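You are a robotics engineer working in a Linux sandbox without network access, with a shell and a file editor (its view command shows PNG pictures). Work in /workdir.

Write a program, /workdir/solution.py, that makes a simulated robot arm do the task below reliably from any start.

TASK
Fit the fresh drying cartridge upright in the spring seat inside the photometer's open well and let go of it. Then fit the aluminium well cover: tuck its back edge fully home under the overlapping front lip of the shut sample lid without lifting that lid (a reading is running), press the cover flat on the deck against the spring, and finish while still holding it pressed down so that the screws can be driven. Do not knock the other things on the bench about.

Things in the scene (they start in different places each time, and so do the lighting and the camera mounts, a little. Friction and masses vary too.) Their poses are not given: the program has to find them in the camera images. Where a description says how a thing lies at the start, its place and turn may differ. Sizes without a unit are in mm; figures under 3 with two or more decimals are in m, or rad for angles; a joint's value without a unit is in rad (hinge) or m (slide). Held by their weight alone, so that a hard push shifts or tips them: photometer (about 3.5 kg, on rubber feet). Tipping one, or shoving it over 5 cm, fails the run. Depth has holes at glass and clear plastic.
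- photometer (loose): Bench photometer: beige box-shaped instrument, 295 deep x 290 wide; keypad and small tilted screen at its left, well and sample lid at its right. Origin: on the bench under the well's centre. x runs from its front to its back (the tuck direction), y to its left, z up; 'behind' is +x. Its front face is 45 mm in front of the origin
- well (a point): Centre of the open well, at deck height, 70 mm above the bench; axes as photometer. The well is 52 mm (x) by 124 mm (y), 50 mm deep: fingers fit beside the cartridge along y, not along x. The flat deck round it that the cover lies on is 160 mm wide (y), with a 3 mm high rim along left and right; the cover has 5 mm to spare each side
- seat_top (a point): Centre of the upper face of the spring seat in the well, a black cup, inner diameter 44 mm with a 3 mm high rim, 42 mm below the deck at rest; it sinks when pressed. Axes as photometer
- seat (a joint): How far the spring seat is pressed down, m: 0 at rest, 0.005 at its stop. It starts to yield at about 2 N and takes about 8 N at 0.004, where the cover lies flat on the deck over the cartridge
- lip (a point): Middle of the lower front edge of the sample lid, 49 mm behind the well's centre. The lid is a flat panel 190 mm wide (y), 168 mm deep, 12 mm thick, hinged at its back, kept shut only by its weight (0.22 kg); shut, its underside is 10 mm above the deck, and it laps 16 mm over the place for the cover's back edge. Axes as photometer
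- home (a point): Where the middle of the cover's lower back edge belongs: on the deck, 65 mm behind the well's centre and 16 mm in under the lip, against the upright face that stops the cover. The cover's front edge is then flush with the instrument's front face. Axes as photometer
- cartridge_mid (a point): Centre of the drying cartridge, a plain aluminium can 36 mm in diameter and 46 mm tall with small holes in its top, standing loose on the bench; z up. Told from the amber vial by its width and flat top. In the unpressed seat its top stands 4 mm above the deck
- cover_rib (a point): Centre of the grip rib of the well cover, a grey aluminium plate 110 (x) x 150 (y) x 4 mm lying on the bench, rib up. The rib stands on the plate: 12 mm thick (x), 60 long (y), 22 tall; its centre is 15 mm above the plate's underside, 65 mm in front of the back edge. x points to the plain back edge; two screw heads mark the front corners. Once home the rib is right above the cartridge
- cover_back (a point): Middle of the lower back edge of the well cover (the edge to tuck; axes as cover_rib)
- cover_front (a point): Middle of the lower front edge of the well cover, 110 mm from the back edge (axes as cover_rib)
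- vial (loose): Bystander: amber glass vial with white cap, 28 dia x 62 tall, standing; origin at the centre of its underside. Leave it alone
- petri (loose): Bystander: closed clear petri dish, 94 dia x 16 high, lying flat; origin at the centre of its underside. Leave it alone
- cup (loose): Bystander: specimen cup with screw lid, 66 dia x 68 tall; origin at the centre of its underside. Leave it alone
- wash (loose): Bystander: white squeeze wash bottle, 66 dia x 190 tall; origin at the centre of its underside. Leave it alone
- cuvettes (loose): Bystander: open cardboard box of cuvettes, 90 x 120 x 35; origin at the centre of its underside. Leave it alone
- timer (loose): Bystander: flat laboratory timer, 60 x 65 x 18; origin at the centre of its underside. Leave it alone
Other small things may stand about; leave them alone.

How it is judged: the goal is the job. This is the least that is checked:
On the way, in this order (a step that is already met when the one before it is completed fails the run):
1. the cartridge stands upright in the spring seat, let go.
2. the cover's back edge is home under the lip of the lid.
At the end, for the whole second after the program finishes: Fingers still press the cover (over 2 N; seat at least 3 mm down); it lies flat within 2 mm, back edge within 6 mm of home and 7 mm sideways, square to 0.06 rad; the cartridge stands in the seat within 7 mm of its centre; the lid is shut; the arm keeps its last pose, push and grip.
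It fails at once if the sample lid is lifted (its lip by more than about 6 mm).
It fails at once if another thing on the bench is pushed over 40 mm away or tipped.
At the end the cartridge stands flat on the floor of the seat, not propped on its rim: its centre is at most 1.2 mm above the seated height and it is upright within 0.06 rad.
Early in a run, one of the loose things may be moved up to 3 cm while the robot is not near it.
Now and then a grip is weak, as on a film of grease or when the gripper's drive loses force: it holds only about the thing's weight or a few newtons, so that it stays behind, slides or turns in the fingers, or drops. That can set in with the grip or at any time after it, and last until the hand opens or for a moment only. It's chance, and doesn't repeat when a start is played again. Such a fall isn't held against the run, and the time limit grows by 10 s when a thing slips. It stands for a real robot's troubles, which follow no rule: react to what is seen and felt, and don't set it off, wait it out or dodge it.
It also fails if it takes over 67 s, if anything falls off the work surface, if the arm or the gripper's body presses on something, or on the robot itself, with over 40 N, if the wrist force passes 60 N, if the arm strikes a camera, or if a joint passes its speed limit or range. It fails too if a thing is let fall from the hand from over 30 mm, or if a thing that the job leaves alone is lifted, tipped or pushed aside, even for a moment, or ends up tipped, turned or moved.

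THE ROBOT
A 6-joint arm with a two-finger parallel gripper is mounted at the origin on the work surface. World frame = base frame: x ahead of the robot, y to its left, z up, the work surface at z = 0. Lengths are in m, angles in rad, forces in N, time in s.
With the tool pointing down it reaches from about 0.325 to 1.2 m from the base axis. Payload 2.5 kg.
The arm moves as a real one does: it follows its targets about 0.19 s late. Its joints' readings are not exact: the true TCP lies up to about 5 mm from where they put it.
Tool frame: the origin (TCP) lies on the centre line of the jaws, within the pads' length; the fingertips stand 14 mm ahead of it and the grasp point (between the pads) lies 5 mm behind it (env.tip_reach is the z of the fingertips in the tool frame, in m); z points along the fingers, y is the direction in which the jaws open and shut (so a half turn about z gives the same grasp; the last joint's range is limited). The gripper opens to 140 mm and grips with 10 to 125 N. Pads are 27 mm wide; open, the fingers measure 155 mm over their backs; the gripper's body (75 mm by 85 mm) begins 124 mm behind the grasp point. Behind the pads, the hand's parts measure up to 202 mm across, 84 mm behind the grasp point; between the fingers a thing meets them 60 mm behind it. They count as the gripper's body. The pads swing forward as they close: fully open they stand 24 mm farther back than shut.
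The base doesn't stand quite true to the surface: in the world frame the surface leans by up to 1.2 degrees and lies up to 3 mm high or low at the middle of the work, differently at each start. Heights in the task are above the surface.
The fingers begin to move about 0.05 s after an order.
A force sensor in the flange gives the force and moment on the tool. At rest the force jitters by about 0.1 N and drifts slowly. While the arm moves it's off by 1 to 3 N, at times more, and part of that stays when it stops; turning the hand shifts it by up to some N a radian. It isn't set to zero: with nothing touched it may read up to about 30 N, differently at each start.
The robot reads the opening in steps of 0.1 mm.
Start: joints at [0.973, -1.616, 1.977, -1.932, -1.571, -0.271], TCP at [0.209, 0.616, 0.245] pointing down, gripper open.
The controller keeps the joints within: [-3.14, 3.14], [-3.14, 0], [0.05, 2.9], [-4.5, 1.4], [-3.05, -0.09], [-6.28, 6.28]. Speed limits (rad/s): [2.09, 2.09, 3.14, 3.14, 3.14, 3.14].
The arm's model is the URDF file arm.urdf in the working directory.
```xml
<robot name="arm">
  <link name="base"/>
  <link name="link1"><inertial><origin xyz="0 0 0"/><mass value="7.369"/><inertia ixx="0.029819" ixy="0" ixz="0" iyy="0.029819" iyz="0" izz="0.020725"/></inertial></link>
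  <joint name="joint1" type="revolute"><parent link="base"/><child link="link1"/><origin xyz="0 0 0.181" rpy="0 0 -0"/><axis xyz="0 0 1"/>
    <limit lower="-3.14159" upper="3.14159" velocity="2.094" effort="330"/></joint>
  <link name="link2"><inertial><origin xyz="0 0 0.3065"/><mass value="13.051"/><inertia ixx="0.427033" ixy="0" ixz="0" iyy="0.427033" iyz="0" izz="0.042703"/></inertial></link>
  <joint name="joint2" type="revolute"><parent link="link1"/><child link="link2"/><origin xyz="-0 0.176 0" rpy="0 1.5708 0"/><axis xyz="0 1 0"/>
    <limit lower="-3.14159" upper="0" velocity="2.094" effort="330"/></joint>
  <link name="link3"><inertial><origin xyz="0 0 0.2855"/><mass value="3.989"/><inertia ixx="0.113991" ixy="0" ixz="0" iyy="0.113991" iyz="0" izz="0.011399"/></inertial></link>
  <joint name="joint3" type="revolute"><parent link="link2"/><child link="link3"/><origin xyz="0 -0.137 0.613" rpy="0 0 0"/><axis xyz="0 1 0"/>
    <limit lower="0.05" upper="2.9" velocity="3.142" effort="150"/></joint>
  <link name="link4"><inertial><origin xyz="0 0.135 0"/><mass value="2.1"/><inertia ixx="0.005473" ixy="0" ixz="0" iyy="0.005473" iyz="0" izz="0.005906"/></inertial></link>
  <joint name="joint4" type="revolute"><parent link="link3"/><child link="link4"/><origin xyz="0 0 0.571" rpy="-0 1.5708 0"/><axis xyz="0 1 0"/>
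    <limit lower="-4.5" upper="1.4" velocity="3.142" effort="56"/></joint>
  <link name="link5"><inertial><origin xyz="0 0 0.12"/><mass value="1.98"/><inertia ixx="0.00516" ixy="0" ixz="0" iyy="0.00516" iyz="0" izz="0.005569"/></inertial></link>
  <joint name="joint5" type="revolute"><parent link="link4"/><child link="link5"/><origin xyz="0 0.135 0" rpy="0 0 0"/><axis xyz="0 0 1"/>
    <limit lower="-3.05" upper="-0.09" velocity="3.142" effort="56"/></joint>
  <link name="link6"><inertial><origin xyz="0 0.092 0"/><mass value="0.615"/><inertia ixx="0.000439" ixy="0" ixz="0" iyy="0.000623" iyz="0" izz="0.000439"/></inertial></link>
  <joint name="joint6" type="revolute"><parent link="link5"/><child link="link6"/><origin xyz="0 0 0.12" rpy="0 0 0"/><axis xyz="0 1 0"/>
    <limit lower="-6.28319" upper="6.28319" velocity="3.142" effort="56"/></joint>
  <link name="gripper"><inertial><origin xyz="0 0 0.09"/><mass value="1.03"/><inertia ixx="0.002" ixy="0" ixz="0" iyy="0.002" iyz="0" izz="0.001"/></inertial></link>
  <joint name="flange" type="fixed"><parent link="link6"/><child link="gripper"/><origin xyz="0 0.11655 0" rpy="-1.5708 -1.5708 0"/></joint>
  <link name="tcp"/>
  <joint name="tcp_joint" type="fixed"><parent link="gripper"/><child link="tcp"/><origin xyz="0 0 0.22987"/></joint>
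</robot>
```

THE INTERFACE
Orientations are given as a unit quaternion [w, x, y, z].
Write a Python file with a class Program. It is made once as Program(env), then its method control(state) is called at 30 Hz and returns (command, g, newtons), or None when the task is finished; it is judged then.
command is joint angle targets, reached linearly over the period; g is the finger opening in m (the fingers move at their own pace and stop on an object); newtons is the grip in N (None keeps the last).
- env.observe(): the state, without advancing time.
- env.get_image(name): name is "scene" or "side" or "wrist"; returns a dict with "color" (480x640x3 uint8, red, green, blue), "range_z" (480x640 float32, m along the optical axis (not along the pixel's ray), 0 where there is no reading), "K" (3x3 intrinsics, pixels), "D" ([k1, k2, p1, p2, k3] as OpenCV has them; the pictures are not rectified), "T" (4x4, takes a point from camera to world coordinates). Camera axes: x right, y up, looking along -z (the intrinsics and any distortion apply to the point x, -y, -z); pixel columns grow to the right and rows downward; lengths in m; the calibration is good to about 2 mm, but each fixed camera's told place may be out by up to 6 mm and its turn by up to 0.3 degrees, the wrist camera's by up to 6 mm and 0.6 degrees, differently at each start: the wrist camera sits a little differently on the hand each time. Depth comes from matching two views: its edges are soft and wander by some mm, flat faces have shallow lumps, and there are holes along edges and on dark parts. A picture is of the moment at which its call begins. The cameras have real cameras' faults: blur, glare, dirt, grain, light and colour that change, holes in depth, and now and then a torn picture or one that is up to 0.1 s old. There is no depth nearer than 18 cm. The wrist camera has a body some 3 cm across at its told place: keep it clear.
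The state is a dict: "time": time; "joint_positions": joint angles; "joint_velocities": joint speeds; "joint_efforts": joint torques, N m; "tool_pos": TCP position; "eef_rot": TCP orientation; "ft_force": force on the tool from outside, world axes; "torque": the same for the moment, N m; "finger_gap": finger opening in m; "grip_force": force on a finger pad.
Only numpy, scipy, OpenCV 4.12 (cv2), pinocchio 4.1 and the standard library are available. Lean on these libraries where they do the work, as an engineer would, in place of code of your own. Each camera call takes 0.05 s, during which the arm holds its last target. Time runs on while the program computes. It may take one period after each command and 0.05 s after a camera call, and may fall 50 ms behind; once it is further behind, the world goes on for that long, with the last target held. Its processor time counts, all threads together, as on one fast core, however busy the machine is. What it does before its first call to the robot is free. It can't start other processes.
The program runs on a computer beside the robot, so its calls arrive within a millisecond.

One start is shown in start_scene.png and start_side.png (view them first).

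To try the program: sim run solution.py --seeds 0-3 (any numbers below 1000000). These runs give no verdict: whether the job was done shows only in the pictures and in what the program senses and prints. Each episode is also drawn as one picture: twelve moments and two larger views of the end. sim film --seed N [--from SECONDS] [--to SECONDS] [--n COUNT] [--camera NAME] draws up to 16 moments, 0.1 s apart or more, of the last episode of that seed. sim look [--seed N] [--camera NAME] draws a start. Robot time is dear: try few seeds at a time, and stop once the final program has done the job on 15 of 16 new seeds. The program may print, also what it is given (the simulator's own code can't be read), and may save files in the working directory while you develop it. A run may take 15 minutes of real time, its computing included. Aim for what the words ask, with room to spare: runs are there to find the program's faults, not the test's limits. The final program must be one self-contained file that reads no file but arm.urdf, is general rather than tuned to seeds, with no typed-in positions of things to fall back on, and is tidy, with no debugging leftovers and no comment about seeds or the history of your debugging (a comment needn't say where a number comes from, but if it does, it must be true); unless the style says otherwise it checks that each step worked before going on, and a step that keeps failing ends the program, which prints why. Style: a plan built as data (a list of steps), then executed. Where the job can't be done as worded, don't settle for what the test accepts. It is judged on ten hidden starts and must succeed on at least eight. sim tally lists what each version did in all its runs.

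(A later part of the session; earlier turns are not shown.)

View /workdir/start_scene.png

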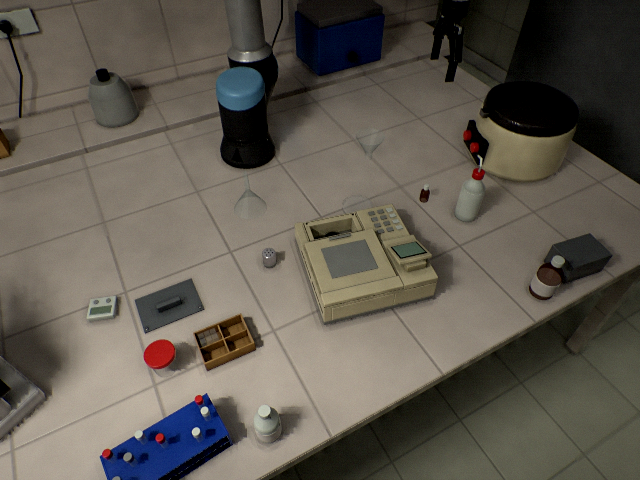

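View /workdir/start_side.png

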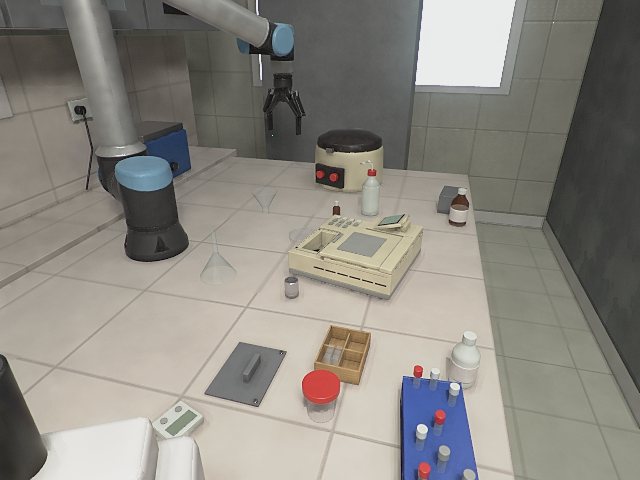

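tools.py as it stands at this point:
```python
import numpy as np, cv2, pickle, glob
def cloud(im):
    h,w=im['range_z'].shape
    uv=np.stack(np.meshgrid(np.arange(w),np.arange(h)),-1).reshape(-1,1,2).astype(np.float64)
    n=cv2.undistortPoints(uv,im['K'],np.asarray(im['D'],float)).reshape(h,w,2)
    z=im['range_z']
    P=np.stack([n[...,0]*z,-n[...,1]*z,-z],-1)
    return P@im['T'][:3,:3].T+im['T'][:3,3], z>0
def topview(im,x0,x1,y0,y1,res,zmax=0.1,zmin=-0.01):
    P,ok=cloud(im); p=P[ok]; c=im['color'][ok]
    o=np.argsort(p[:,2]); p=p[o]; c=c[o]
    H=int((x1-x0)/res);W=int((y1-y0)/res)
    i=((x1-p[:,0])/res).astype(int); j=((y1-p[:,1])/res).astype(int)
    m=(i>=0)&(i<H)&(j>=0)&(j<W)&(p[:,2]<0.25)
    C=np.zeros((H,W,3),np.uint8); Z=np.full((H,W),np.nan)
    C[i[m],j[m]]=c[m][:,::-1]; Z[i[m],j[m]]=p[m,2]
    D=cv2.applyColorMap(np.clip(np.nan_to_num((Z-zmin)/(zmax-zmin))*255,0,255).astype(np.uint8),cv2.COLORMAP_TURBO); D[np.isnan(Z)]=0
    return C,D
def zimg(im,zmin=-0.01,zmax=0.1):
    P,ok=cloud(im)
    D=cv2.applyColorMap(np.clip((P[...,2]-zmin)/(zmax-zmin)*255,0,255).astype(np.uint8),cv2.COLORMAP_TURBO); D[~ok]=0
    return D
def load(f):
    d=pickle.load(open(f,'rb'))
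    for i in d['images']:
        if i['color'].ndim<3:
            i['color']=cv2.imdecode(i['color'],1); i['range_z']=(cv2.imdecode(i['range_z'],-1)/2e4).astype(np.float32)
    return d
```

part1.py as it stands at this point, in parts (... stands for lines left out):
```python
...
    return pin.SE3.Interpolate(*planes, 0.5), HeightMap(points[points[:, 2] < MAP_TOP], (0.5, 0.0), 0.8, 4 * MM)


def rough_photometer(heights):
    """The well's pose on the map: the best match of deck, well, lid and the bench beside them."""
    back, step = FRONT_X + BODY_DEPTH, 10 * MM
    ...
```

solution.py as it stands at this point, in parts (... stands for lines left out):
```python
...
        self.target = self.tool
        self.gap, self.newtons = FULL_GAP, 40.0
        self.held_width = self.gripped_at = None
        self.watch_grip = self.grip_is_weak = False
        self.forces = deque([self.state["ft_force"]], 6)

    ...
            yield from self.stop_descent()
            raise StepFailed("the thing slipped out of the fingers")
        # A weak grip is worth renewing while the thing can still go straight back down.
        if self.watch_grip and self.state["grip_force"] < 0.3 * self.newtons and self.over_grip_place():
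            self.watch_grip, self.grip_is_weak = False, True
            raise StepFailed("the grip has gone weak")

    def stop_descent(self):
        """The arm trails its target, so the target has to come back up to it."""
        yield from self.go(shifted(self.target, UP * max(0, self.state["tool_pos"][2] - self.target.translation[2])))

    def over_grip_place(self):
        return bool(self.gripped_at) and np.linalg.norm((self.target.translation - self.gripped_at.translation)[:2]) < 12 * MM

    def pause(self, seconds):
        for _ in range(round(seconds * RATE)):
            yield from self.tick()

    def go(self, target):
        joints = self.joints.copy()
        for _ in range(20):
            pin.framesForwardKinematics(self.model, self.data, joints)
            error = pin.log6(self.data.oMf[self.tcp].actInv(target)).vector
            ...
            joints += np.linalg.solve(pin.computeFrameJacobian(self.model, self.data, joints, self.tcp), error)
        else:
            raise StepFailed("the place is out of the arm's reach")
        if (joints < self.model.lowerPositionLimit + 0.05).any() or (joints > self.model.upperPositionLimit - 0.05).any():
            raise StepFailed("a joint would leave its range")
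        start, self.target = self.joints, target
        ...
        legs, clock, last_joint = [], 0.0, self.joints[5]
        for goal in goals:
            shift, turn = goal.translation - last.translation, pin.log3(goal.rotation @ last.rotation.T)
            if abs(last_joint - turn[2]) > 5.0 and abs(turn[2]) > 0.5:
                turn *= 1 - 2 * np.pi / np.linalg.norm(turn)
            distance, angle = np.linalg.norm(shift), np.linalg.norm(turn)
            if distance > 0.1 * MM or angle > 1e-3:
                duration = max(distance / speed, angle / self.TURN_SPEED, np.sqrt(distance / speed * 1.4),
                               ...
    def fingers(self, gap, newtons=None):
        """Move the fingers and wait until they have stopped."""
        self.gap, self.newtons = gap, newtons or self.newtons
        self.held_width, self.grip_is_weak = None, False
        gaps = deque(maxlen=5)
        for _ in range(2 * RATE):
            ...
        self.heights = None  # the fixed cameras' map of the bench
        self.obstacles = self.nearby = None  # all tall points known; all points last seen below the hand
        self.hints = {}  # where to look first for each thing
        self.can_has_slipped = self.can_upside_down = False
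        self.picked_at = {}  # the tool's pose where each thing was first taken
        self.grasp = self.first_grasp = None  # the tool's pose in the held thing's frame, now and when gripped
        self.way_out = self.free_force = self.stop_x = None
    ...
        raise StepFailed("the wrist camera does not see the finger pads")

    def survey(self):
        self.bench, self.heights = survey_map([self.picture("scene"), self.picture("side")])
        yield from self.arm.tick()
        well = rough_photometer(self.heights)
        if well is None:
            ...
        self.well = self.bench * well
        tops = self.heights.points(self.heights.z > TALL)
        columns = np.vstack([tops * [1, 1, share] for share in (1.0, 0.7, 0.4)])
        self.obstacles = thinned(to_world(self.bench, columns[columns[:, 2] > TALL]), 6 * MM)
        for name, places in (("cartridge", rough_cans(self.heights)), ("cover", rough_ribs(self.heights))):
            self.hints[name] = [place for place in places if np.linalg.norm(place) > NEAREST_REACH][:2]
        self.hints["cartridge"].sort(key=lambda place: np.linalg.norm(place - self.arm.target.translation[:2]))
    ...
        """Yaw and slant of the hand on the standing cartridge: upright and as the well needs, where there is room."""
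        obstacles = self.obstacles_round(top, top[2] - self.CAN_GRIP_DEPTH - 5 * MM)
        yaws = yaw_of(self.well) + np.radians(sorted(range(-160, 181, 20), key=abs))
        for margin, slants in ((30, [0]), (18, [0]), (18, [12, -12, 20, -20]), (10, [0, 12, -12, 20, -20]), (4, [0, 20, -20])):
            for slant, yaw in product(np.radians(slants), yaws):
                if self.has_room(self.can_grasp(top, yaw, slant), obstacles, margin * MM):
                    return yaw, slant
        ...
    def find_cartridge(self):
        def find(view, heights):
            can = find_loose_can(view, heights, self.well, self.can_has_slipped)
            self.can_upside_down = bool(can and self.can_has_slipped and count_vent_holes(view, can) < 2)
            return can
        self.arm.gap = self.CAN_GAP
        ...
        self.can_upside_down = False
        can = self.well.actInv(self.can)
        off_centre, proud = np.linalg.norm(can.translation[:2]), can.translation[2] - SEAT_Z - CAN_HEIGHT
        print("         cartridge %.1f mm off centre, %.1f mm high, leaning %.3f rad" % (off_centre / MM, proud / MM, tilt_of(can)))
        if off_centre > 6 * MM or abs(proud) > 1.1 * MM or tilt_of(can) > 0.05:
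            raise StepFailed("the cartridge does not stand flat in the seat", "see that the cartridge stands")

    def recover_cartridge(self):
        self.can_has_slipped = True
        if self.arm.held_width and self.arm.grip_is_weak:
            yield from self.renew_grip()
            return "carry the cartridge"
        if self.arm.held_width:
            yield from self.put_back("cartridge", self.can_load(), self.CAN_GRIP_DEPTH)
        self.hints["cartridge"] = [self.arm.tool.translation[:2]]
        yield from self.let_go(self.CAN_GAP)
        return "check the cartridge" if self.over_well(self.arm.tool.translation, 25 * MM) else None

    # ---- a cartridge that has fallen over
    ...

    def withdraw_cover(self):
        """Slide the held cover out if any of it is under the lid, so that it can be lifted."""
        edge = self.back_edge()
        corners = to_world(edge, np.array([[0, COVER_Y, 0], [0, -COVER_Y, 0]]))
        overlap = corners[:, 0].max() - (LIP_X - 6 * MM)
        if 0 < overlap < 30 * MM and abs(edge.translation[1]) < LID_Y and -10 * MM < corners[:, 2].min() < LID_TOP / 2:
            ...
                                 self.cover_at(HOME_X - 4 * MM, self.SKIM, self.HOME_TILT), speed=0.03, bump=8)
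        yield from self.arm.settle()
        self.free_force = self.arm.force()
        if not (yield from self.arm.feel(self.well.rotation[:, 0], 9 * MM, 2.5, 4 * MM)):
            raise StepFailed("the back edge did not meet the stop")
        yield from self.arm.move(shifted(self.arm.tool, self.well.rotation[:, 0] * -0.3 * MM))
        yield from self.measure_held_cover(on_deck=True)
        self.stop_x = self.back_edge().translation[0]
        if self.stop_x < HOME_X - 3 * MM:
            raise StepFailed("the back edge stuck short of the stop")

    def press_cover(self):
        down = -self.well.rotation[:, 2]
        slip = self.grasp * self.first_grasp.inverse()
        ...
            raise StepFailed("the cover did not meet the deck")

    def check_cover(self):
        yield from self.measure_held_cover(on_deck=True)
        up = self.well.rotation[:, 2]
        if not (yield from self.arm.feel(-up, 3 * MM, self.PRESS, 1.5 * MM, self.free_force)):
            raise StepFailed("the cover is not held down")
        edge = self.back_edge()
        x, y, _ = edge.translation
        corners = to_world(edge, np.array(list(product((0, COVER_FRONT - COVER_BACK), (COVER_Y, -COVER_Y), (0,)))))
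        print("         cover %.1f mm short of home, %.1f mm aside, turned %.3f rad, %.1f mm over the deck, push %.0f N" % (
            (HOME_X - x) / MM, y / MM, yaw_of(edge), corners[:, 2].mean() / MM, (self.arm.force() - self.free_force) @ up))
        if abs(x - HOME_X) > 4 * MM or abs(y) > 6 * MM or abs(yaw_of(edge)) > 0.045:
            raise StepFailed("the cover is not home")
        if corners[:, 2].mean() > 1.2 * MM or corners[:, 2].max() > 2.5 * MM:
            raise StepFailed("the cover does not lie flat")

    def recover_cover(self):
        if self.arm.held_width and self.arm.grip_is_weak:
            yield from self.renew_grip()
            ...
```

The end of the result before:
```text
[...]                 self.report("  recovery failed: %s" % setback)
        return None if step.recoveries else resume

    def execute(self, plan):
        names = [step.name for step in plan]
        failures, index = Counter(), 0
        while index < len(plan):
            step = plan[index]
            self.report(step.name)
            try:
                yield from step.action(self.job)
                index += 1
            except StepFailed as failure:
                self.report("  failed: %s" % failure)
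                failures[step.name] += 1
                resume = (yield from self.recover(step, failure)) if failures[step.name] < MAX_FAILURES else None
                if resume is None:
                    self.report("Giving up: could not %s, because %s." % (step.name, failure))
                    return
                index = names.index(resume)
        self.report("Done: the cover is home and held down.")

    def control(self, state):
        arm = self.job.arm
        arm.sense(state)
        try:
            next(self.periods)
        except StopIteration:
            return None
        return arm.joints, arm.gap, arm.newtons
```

```bash
cd /workdir; python3 - <<'E'
def rep(a,b):
    global s
    assert s.count(a)==1,(s.count(a),a); s=s.replace(a,b)
s=open('part1.py').read()
rep('''def rough_photometer(''','''def glass_points(views, bench):
    """Tall glass gives no depth: the points over the bench that lie in a hole of every view."""
    layer = face(0.12, 0.95, -0.7, 0.7, 0, 10 * MM)
    points = np.vstack([layer + UP * z for z in np.arange(TALL, 0.17, 15 * MM)])
    for view in views:
        holes = cv2.morphologyEx(np.isnan(view.points[..., 2]).astype(np.uint8), cv2.MORPH_OPEN, np.ones((3, 3)))
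        rows, cols, inside = view.pixels(bench, points)
        points = points[inside & (cv2.dilate(holes, np.ones((5, 5)))[rows, cols] > 0)]
        if not len(points):
            break
    return to_world(bench, points)


def rough_photometer(''')
open('part1.py','w').write(s)
E
cat > t8.py <<'E'
from tools import *
from part1 import *
import time
out=[]
for f in sorted(glob.glob('data/run*'))[2:]:
    d=load(f); V=[View([i for i in d['images'] if i['name']==n][:3]) for n in ('scene','side')]
    b,h=survey_map(V); t=time.time(); g=glass_points(V,b); t=time.time()-t
    D=cv2.applyColorMap(np.clip(h.z/.17*255,0,255).astype(np.uint8),cv2.COLORMAP_BONE)
    for p in g[np.argsort(g[:,2])]:
        i,j=((p[:2]-h.corner)/h.cell).astype(int); D[i:i+2,j:j+2]=(0,255,0) if p[2]<.09 else (0,200,255) if p[2]<.125 else (0,0,255)
    out.append(D[::-1,::-1][80:320])
    ims=[i for i in d['images'] if i['name']=='wrist']; W=pin.SE3(d['well']) if d['well'] is not None else None; r=[]
    for k in range(3,min(len(ims),18),3):
        v=View(ims[k:k+3],d['corr']); tp=ims[k]['st']['tool_pos']; p=v.cloud(); p=p[p[:,2]<.14]
        c=find_loose_can(v,HeightMap(p,tp,.3,.002),W,False)
        if c: r.append((round(float(tp[2]),2),int(count_vent_holes(v,c))))
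    print(f,len(g),round(t,2),r)
out=out[:16]; out+=[out[0]*0]*(16-len(out))
cv2.imwrite('a.png',np.vstack([np.hstack(out[i:i+4]) for i in range(0,16,4)]))
E
python3 t8.py
```

View /workdir/a.png

```text
data/run_075008_6161.pkl 1179 0.05 [(0.12, 7)]
data/run_075127_5897.pkl 1238 0.03 [(0.12, 7)]
data/run_075131_7436.pkl 1431 0.03 [(0.12, 7)]
data/run_075148_1360.pkl 1313 0.03 [(0.13, 6), (0.15, 3)]
data/run_075235_7811.pkl 1183 0.03 [(0.13, 7)]
data/run_075236_3742.pkl 1208 0.03 [(0.16, 7)]
data/run_075706_3742.pkl 1208 0.03 [(0.25, 7), (0.24, 7)]
data/run_075906_5479.pkl 1104 0.02 [(0.25, 7), (0.15, 7)]
data/run_075929_7595.pkl 1318 0.03 [(0.26, 7), (0.15, 7)]
data/run_080218_8492.pkl 1144 0.03 [(0.26, 7), (0.16, 7)]
data/run_080239_1578.pkl 1239 0.02 [(0.26, 7), (0.15, 7)]
data/run_080519_6636.pkl 1344 0.03 [(0.26, 7), (0.15, 7)]
data/run_080526_5762.pkl 1253 0.02 [(0.26, 7), (0.16, 7)]
data/run_080552_9483.pkl 1103 0.03 [(0.26, 7), (0.16, 7)]
data/run_080602_6570.pkl 1228 0.03 [(0.26, 7), (0.16, 7), (0.26, 7)]
```

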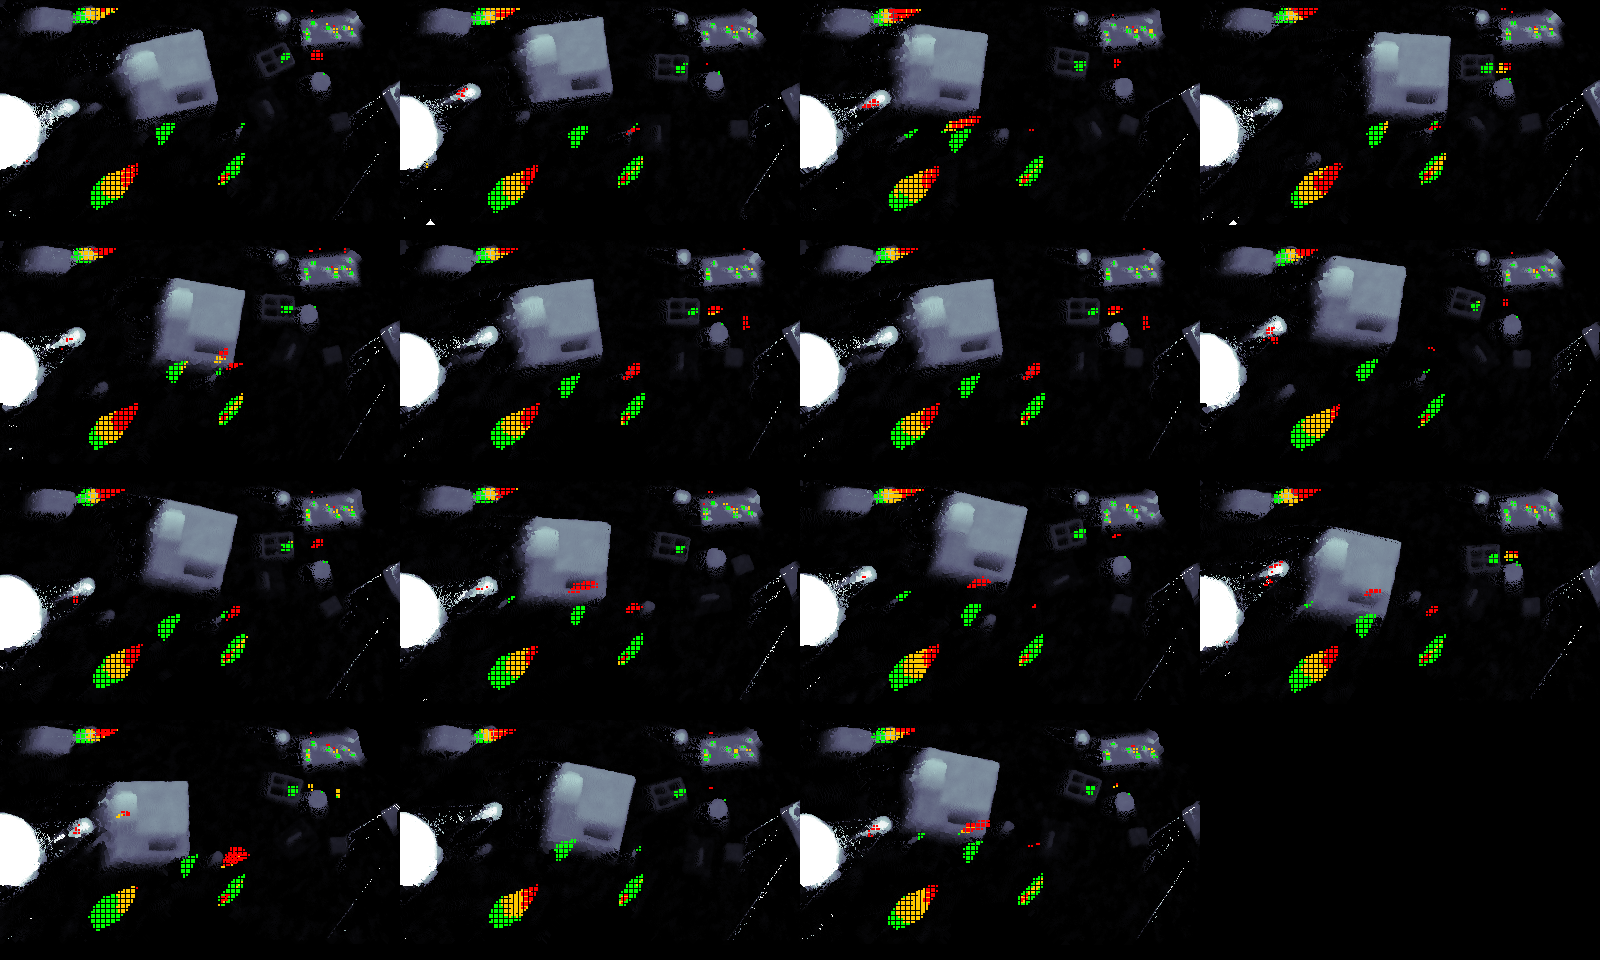

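```bash
cd /workdir; python3 - <<'E'
def rep(a,b):
    global s
    assert s.count(a)==1,(s.count(a),a); s=s.replace(a,b)
def between(a,b,new):
    global s
    i=s.index(a); j=s.index(b,i); s=s[:i]+new+s[j:]
s=open('part1.py').read()
between('def glass_points','def rough_photometer','''def glass_points(views, bench):
    """Tall glass gives no depth: the points over the bench that lie in a hole of every view."""
    grid = np.stack(np.meshgrid(np.arange(0.12, 0.95, 10 * MM), np.arange(-0.7, 0.7, 10 * MM),
                                np.arange(TALL, 0.17, 15 * MM), indexing="ij"), -1)
    glass = np.ones(grid.shape[:3], bool)
    for view in views:
        if glass.any():
            holes = cv2.morphologyEx(np.isnan(view.points[..., 2]).astype(np.uint8), cv2.MORPH_OPEN, np.ones((3, 3)))
            rows, cols, inside = view.pixels(bench, grid[glass])
            glass[glass] = inside & (cv2.dilate(holes, np.ones((5, 5)))[rows, cols] > 0)
    # Where the holes of different things merely cross, the points float or stay low.
    labels, _ = ndimage.label(glass, np.ones((3, 3, 3)))
    standing = np.intersect1d(labels[..., 0], labels[..., 3])
    return to_world(bench, grid[glass & np.isin(labels, standing)])


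''')
open('part1.py','w').write(s)

s=open('part2.py').read()
rep('''            if abs(last_joint - turn[2]) > 5.0 and abs(turn[2]) > 0.5:
                turn *= 1 - 2 * np.pi / np.linalg.norm(turn)
''','''            if abs(last_joint - turn[2]) > 5.0 and abs(turn[2]) > max(0.5, 0.97 * np.linalg.norm(turn)):
                turn *= 1 - 2 * np.pi / np.linalg.norm(turn)  # the other way round, for the last joint's range
''')
rep('''        if self.watch_grip and self.state["grip_force"] < 0.3 * self.newtons and self.over_grip_place():
            self.watch_grip, self.grip_is_weak = False, True
            raise StepFailed("the grip has gone weak")
''','''        if self.watch_grip and self.grip_is_weak() and self.over_grip_place():
            self.watch_grip, self.wants_new_grip = False, True
            raise StepFailed("the grip has gone weak")

    def grip_is_weak(self):
        return self.state["grip_force"] < 0.3 * self.newtons
''')
rep("self.watch_grip = self.grip_is_weak = False","self.watch_grip = self.wants_new_grip = False")
rep("self.held_width, self.grip_is_weak = None, False","self.held_width, self.wants_new_grip = None, False")
rep('''        return bool(self.gripped_at) and np.linalg.norm((self.target.translation - self.gripped_at.translation)[:2]) < 12 * MM
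''','''        if self.gripped_at is None:
            return False
        return np.linalg.norm((self.target.translation - self.gripped_at.translation)[:2]) < 12 * MM
''')
rep('''        if (joints < self.model.lowerPositionLimit + 0.05).any() or (joints > self.model.upperPositionLimit - 0.05).any():''','''        if np.minimum(joints - self.model.lowerPositionLimit, self.model.upperPositionLimit - joints).min() < 0.05:''')
rep('''    def go(self, target):
''','''    def go(self, target):
        """Command a nearby tool pose, taking more than one period if the joints' speeds need it."""
''')
open('part2.py','w').write(s)

s=open('part3.py').read()
s=s.replace("self.arm.held_width and self.arm.grip_is_weak:","self.arm.held_width and self.arm.wants_new_grip:")
rep('''        self.bench, self.heights = survey_map([self.picture("scene"), self.picture("side")])
''','''        views = [self.picture("scene"), self.picture("side")]
        self.bench, self.heights = survey_map(views)
''')
rep('''        self.obstacles = thinned(to_world(self.bench, columns[columns[:, 2] > TALL]), 6 * MM)
''','''        solid = to_world(self.bench, columns[columns[:, 2] > TALL])
        self.obstacles = thinned(np.vstack([solid, glass_points(views, self.bench)]), 6 * MM)
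''')
rep("self.can_has_slipped = self.can_upside_down = False","self.can_has_slipped = self.can_has_fallen = self.can_upside_down = False")
rep("bool(can and self.can_has_slipped and count_vent_holes(view, can) < 2)","can is not None and self.can_has_fallen and count_vent_holes(view, can) == 0")
rep('''            yield from self.put_back("cartridge", self.can_load(), self.CAN_GRIP_DEPTH)
''','''            yield from self.put_back("cartridge", self.can_load(), self.CAN_GRIP_DEPTH)
        elif self.arm.gripped_at is not None:
            self.can_has_fallen |= np.linalg.norm(self.arm.tool.actInv(self.arm.gripped_at).translation) > CAN_HEIGHT
''')
between("        if not (yield from self.arm.feel(self.well.rotation[:, 0], 9","        yield from self.measure_held_cover(on_deck=True)\n        self.stop_x","""        inward = self.well.rotation[:, 0]
        for newtons in (2.5, 5.0):
            to_go = HOME_X + 5 * MM - self.back_edge().translation[0]
            yield from self.arm.feel(inward, to_go, newtons, 4 * MM, self.free_force)
            if self.back_edge().translation[0] > HOME_X - 1.5 * MM:
                break
        yield from self.arm.move(shifted(self.arm.tool, inward * -0.3 * MM))
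""")
between("    def press_cover","        edge = self.back_edge()\n        x, y, _","""    def regrip_at_home(self):
        \"\"\"Let the tucked cover rest on the cartridge, put the fingertips back on its plate and grip again.\"\"\"
        print("         the cover is loose in the fingers; gripping it again")
        yield from self.arm.fingers(RIB_THICK + 6 * MM)
        on_plate = max(self.first_grasp.translation[2], PLATE + self.tip)
        self.grasp = pointing_down(self.grasp.translation[0], 0, on_plate, np.pi / 2)
        yield from self.arm.move(self.cover_at(self.stop_x, 7 * MM, 0), speed=0.02, bump=25)
        yield from self.arm.feel(-self.well.rotation[:, 2], 9 * MM, 5, 3.5 * MM, self.free_force)
        yield from self.arm.grip(self.RIB_GRIP, RIB_THICK)
        self.arm.watch_grip = False

    def push_down(self):
        if not (yield from self.arm.feel(-self.well.rotation[:, 2], 7 * MM, self.PRESS, 1.5 * MM, self.free_force)):
            raise StepFailed("the cover did not meet the deck")

    def press_cover(self):
        slip = self.grasp * self.first_grasp.inverse()
        tips_off_plate = slip.translation[2] > 1 * MM or self.grasp.translation[2] > PLATE + self.tip + 3 * MM
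        if tips_off_plate or tilt_of(slip) > 0.03 or self.arm.grip_is_weak():
            yield from self.regrip_at_home()
        else:
            yield from self.arm.move(self.cover_at(self.stop_x, self.SKIM, 0), speed=0.01, bump=25)
        yield from self.push_down()

    def check_cover(self):
        if self.arm.grip_is_weak():
            yield from self.regrip_at_home()
            yield from self.push_down()
        yield from self.measure_held_cover(on_deck=True)
        yield from self.push_down()
""")
rep('''        print("         cover %.1f mm short of home, %.1f mm aside, turned %.3f rad, %.1f mm over the deck, push %.0f N" % (
            (HOME_X - x) / MM, y / MM, yaw_of(edge), corners[:, 2].mean() / MM, (self.arm.force() - self.free_force) @ up))
''','''        push = (self.arm.force() - self.free_force) @ self.well.rotation[:, 2]
        print("         cover %.1f mm short of home, %.1f mm aside, turned %.3f rad, %.1f mm over the deck, push %.0f N"
              % ((HOME_X - x) / MM, y / MM, yaw_of(edge), corners[:, 2].mean() / MM, push))
''')
rep('''        print("         cartridge %.1f mm off centre, %.1f mm high, leaning %.3f rad" % (off_centre / MM, proud / MM, tilt_of(can)))
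''','''        print("         cartridge %.1f mm off centre, %.1f mm high, leaning %.3f rad"
              % (off_centre / MM, proud / MM, tilt_of(can)))
''')
rep('''        for margin, slants in ((30, [0]), (18, [0]), (18, [12, -12, 20, -20]), (10, [0, 12, -12, 20, -20]), (4, [0, 20, -20])):
''','''        any_slant = [0, 12, -12, 20, -20]
        for margin, slants in ((30, [0]), (18, any_slant), (10, any_slant), (4, any_slant)):
''')
rep('''        self.picked_at = {}  # the tool's pose where each thing was first taken''','''        self.picked_at = {}  # the tool's poses on the way in and at the grasp, where each thing was first taken''')
open('part3.py','w').write(s)
E
cat part1.py part2.py part3.py > solution.py; python3 -m pyflakes solution.py 2>&1 | head; python3 -c "import solution"; awk 'length>125' solution.py; python3 t8.py | cut -c1-40 | head -4; sim run solution.py --seeds 100-107 | grep -v -E '^ +[0-9.]+ s  (calib|survey|see that|find the|pick up|carry the|seat the|check the|tuck the|press the)|printed:'
```

```text
data/run_075008_6161.pkl 1030 0.05 [(0.1
data/run_075127_5897.pkl 1093 0.04 [(0.1
data/run_075131_7436.pkl 1076 0.03 [(0.1
data/run_075148_1360.pkl 1123 0.03 [(0.1
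seed 100: ran (40.63 s, 0.32 s of it while the program computed)
  peaks (forces smoothed over 0.04 s; joint_speed as a share of its limit): {'wrist_N': 20.15, 'joint_speed': 0.71}
             cartridge 1.0 mm off centre, -0.0 mm high, leaning 0.009 rad
             cover 0.9 mm short of home, 0.3 mm aside, turned -0.008 rad, -0.2 mm over the deck, push 20 N
     39.3 s  Done: the cover is home and held down.
seed 101: ran (39.71 s, 0.26 s of it while the program computed)
  peaks (forces smoothed over 0.04 s; joint_speed as a share of its limit): {'wrist_N': 20.79, 'joint_speed': 0.7}
             cartridge 0.4 mm off centre, -0.0 mm high, leaning 0.006 rad
             cover 0.6 mm short of home, 0.3 mm aside, turned -0.007 rad, -0.2 mm over the deck, push 20 N
     38.4 s  Done: the cover is home and held down.
seed 102: ran (39.45 s, 0.3 s of it while the program computed)
  peaks (forces smoothed over 0.04 s; joint_speed as a share of its limit): {'wrist_N': 20.73, 'joint_speed': 0.73}
             cartridge 1.7 mm off centre, -0.0 mm high, leaning 0.003 rad
             cover 1.1 mm short of home, 0.4 mm aside, turned -0.007 rad, -0.3 mm over the deck, push 20 N
     38.1 s  Done: the cover is home and held down.
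seed 103: ran (38.13 s, 0.28 s of it while the program computed)
  peaks (forces smoothed over 0.04 s; joint_speed as a share of its limit): {'wrist_N': 21.16, 'joint_speed': 0.68}
             cartridge 0.8 mm off centre, -0.1 mm high, leaning 0.009 rad
             cover 0.6 mm short of home, -0.4 mm aside, turned -0.007 rad, -0.1 mm over the deck, push 21 N
     36.8 s  Done: the cover is home and held down.
seed 104: ran (36.93 s, 0.28 s of it while the program computed)
  peaks (forces smoothed over 0.04 s; joint_speed as a share of its limit): {'wrist_N': 19.85, 'joint_speed': 0.68}
             cartridge 1.8 mm off centre, -0.1 mm high, leaning 0.005 rad
             cover 0.0 mm short of home, 0.9 mm aside, turned -0.001 rad, 0.0 mm over the deck, push 20 N
     35.6 s  Done: the cover is home and held down.
seed 105: ran (36.37 s, 0.25 s of it while the program computed)
  peaks (forces smoothed over 0.04 s; joint_speed as a share of its limit): {'wrist_N': 17.7, 'joint_speed': 0.71}
             cartridge 1.0 mm off centre, -0.1 mm high, leaning 0.006 rad
             cover 1.1 mm short of home, 0.5 mm aside, turned 0.004 rad, -0.2 mm over the deck, push 18 N
     35.1 s  Done: the cover is home and held down.
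seed 106: ran (46.13 s, 0.27 s of it while the program computed)
  peaks (forces smoothed over 0.04 s; joint_speed as a share of its limit): {'wrist_N': 19.4, 'joint_speed': 0.72}
             cartridge 3.1 mm off centre, -0.1 mm high, leaning 0.003 rad
     27.3 s    failed: the grip has gone weak
     27.6 s    recovery failed: the thing slipped out of the fingers
             cover 0.1 mm short of home, 0.9 mm aside, turned 0.001 rad, -0.1 mm over the deck, push 20 N
     44.8 s  Done: the cover is home and held down.
seed 107: ran (38.03 s, 0.25 s of it while the program computed)
  peaks (forces smoothed over 0.04 s; joint_speed as a share of its limit): {'wrist_N': 20.84, 'joint_speed': 0.71}
             cartridge 1.5 mm off centre, -0.1 mm high, leaning 0.010 rad
             cover 0.8 mm short of home, 0.5 mm aside, turned -0.005 rad, -0.2 mm over the deck, push 20 N
     36.7 s  Done: the cover is home and held down.
seed 100 drawn, picture: /workdir/pics/film_38_100.png
seed 101 drawn, picture: /workdir/pics/film_38_101.png
seed 102 drawn, picture: /workdir/pics/film_38_102.png
seed 103 drawn, picture: /workdir/pics/film_38_103.png
seed 104 drawn, picture: /workdir/pics/film_38_104.png
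seed 105 drawn, picture: /workdir/pics/film_38_105.png
seed 106 drawn, picture: /workdir/pics/film_38_106.png
seed 107 drawn, picture: /workdir/pics/film_38_107.png
8 run
```

View /workdir/pics/film_38_106.png

```bash
cd /workdir; sim film --seed 106 --from 10 --to 17.5 --n 16 --camera wrist; sim film --seed 106 --from 26.8 --to 30 --n 12 --camera side
```

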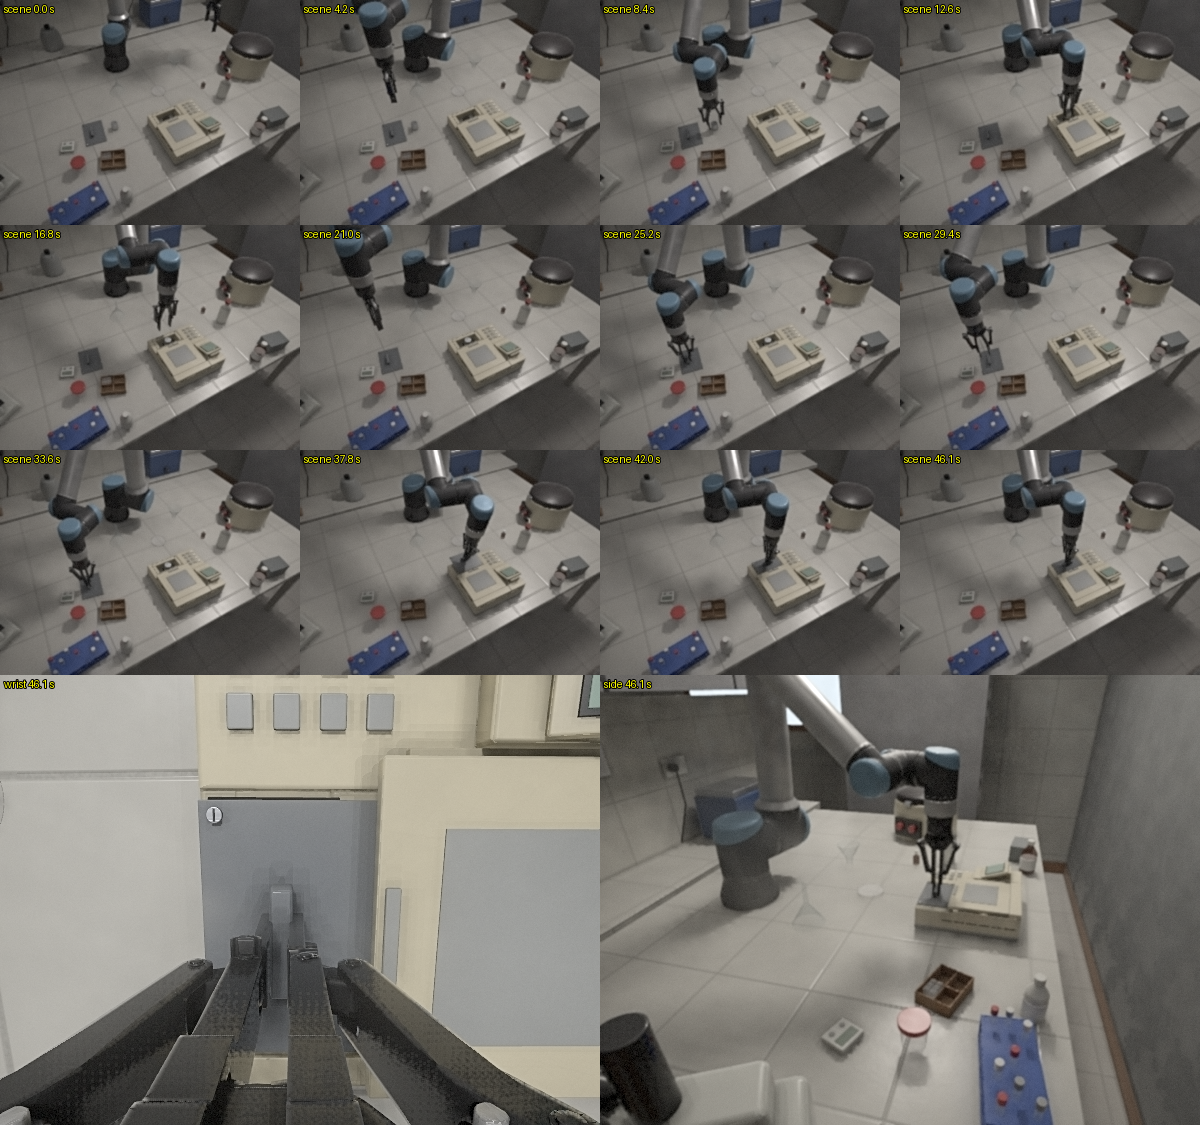

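```text
picture: /workdir/pics/part_3_106.png
picture: /workdir/pics/part_4_106.png
```

View /workdir/pics/part_3_106.png

View /workdir/pics/part_4_106.png

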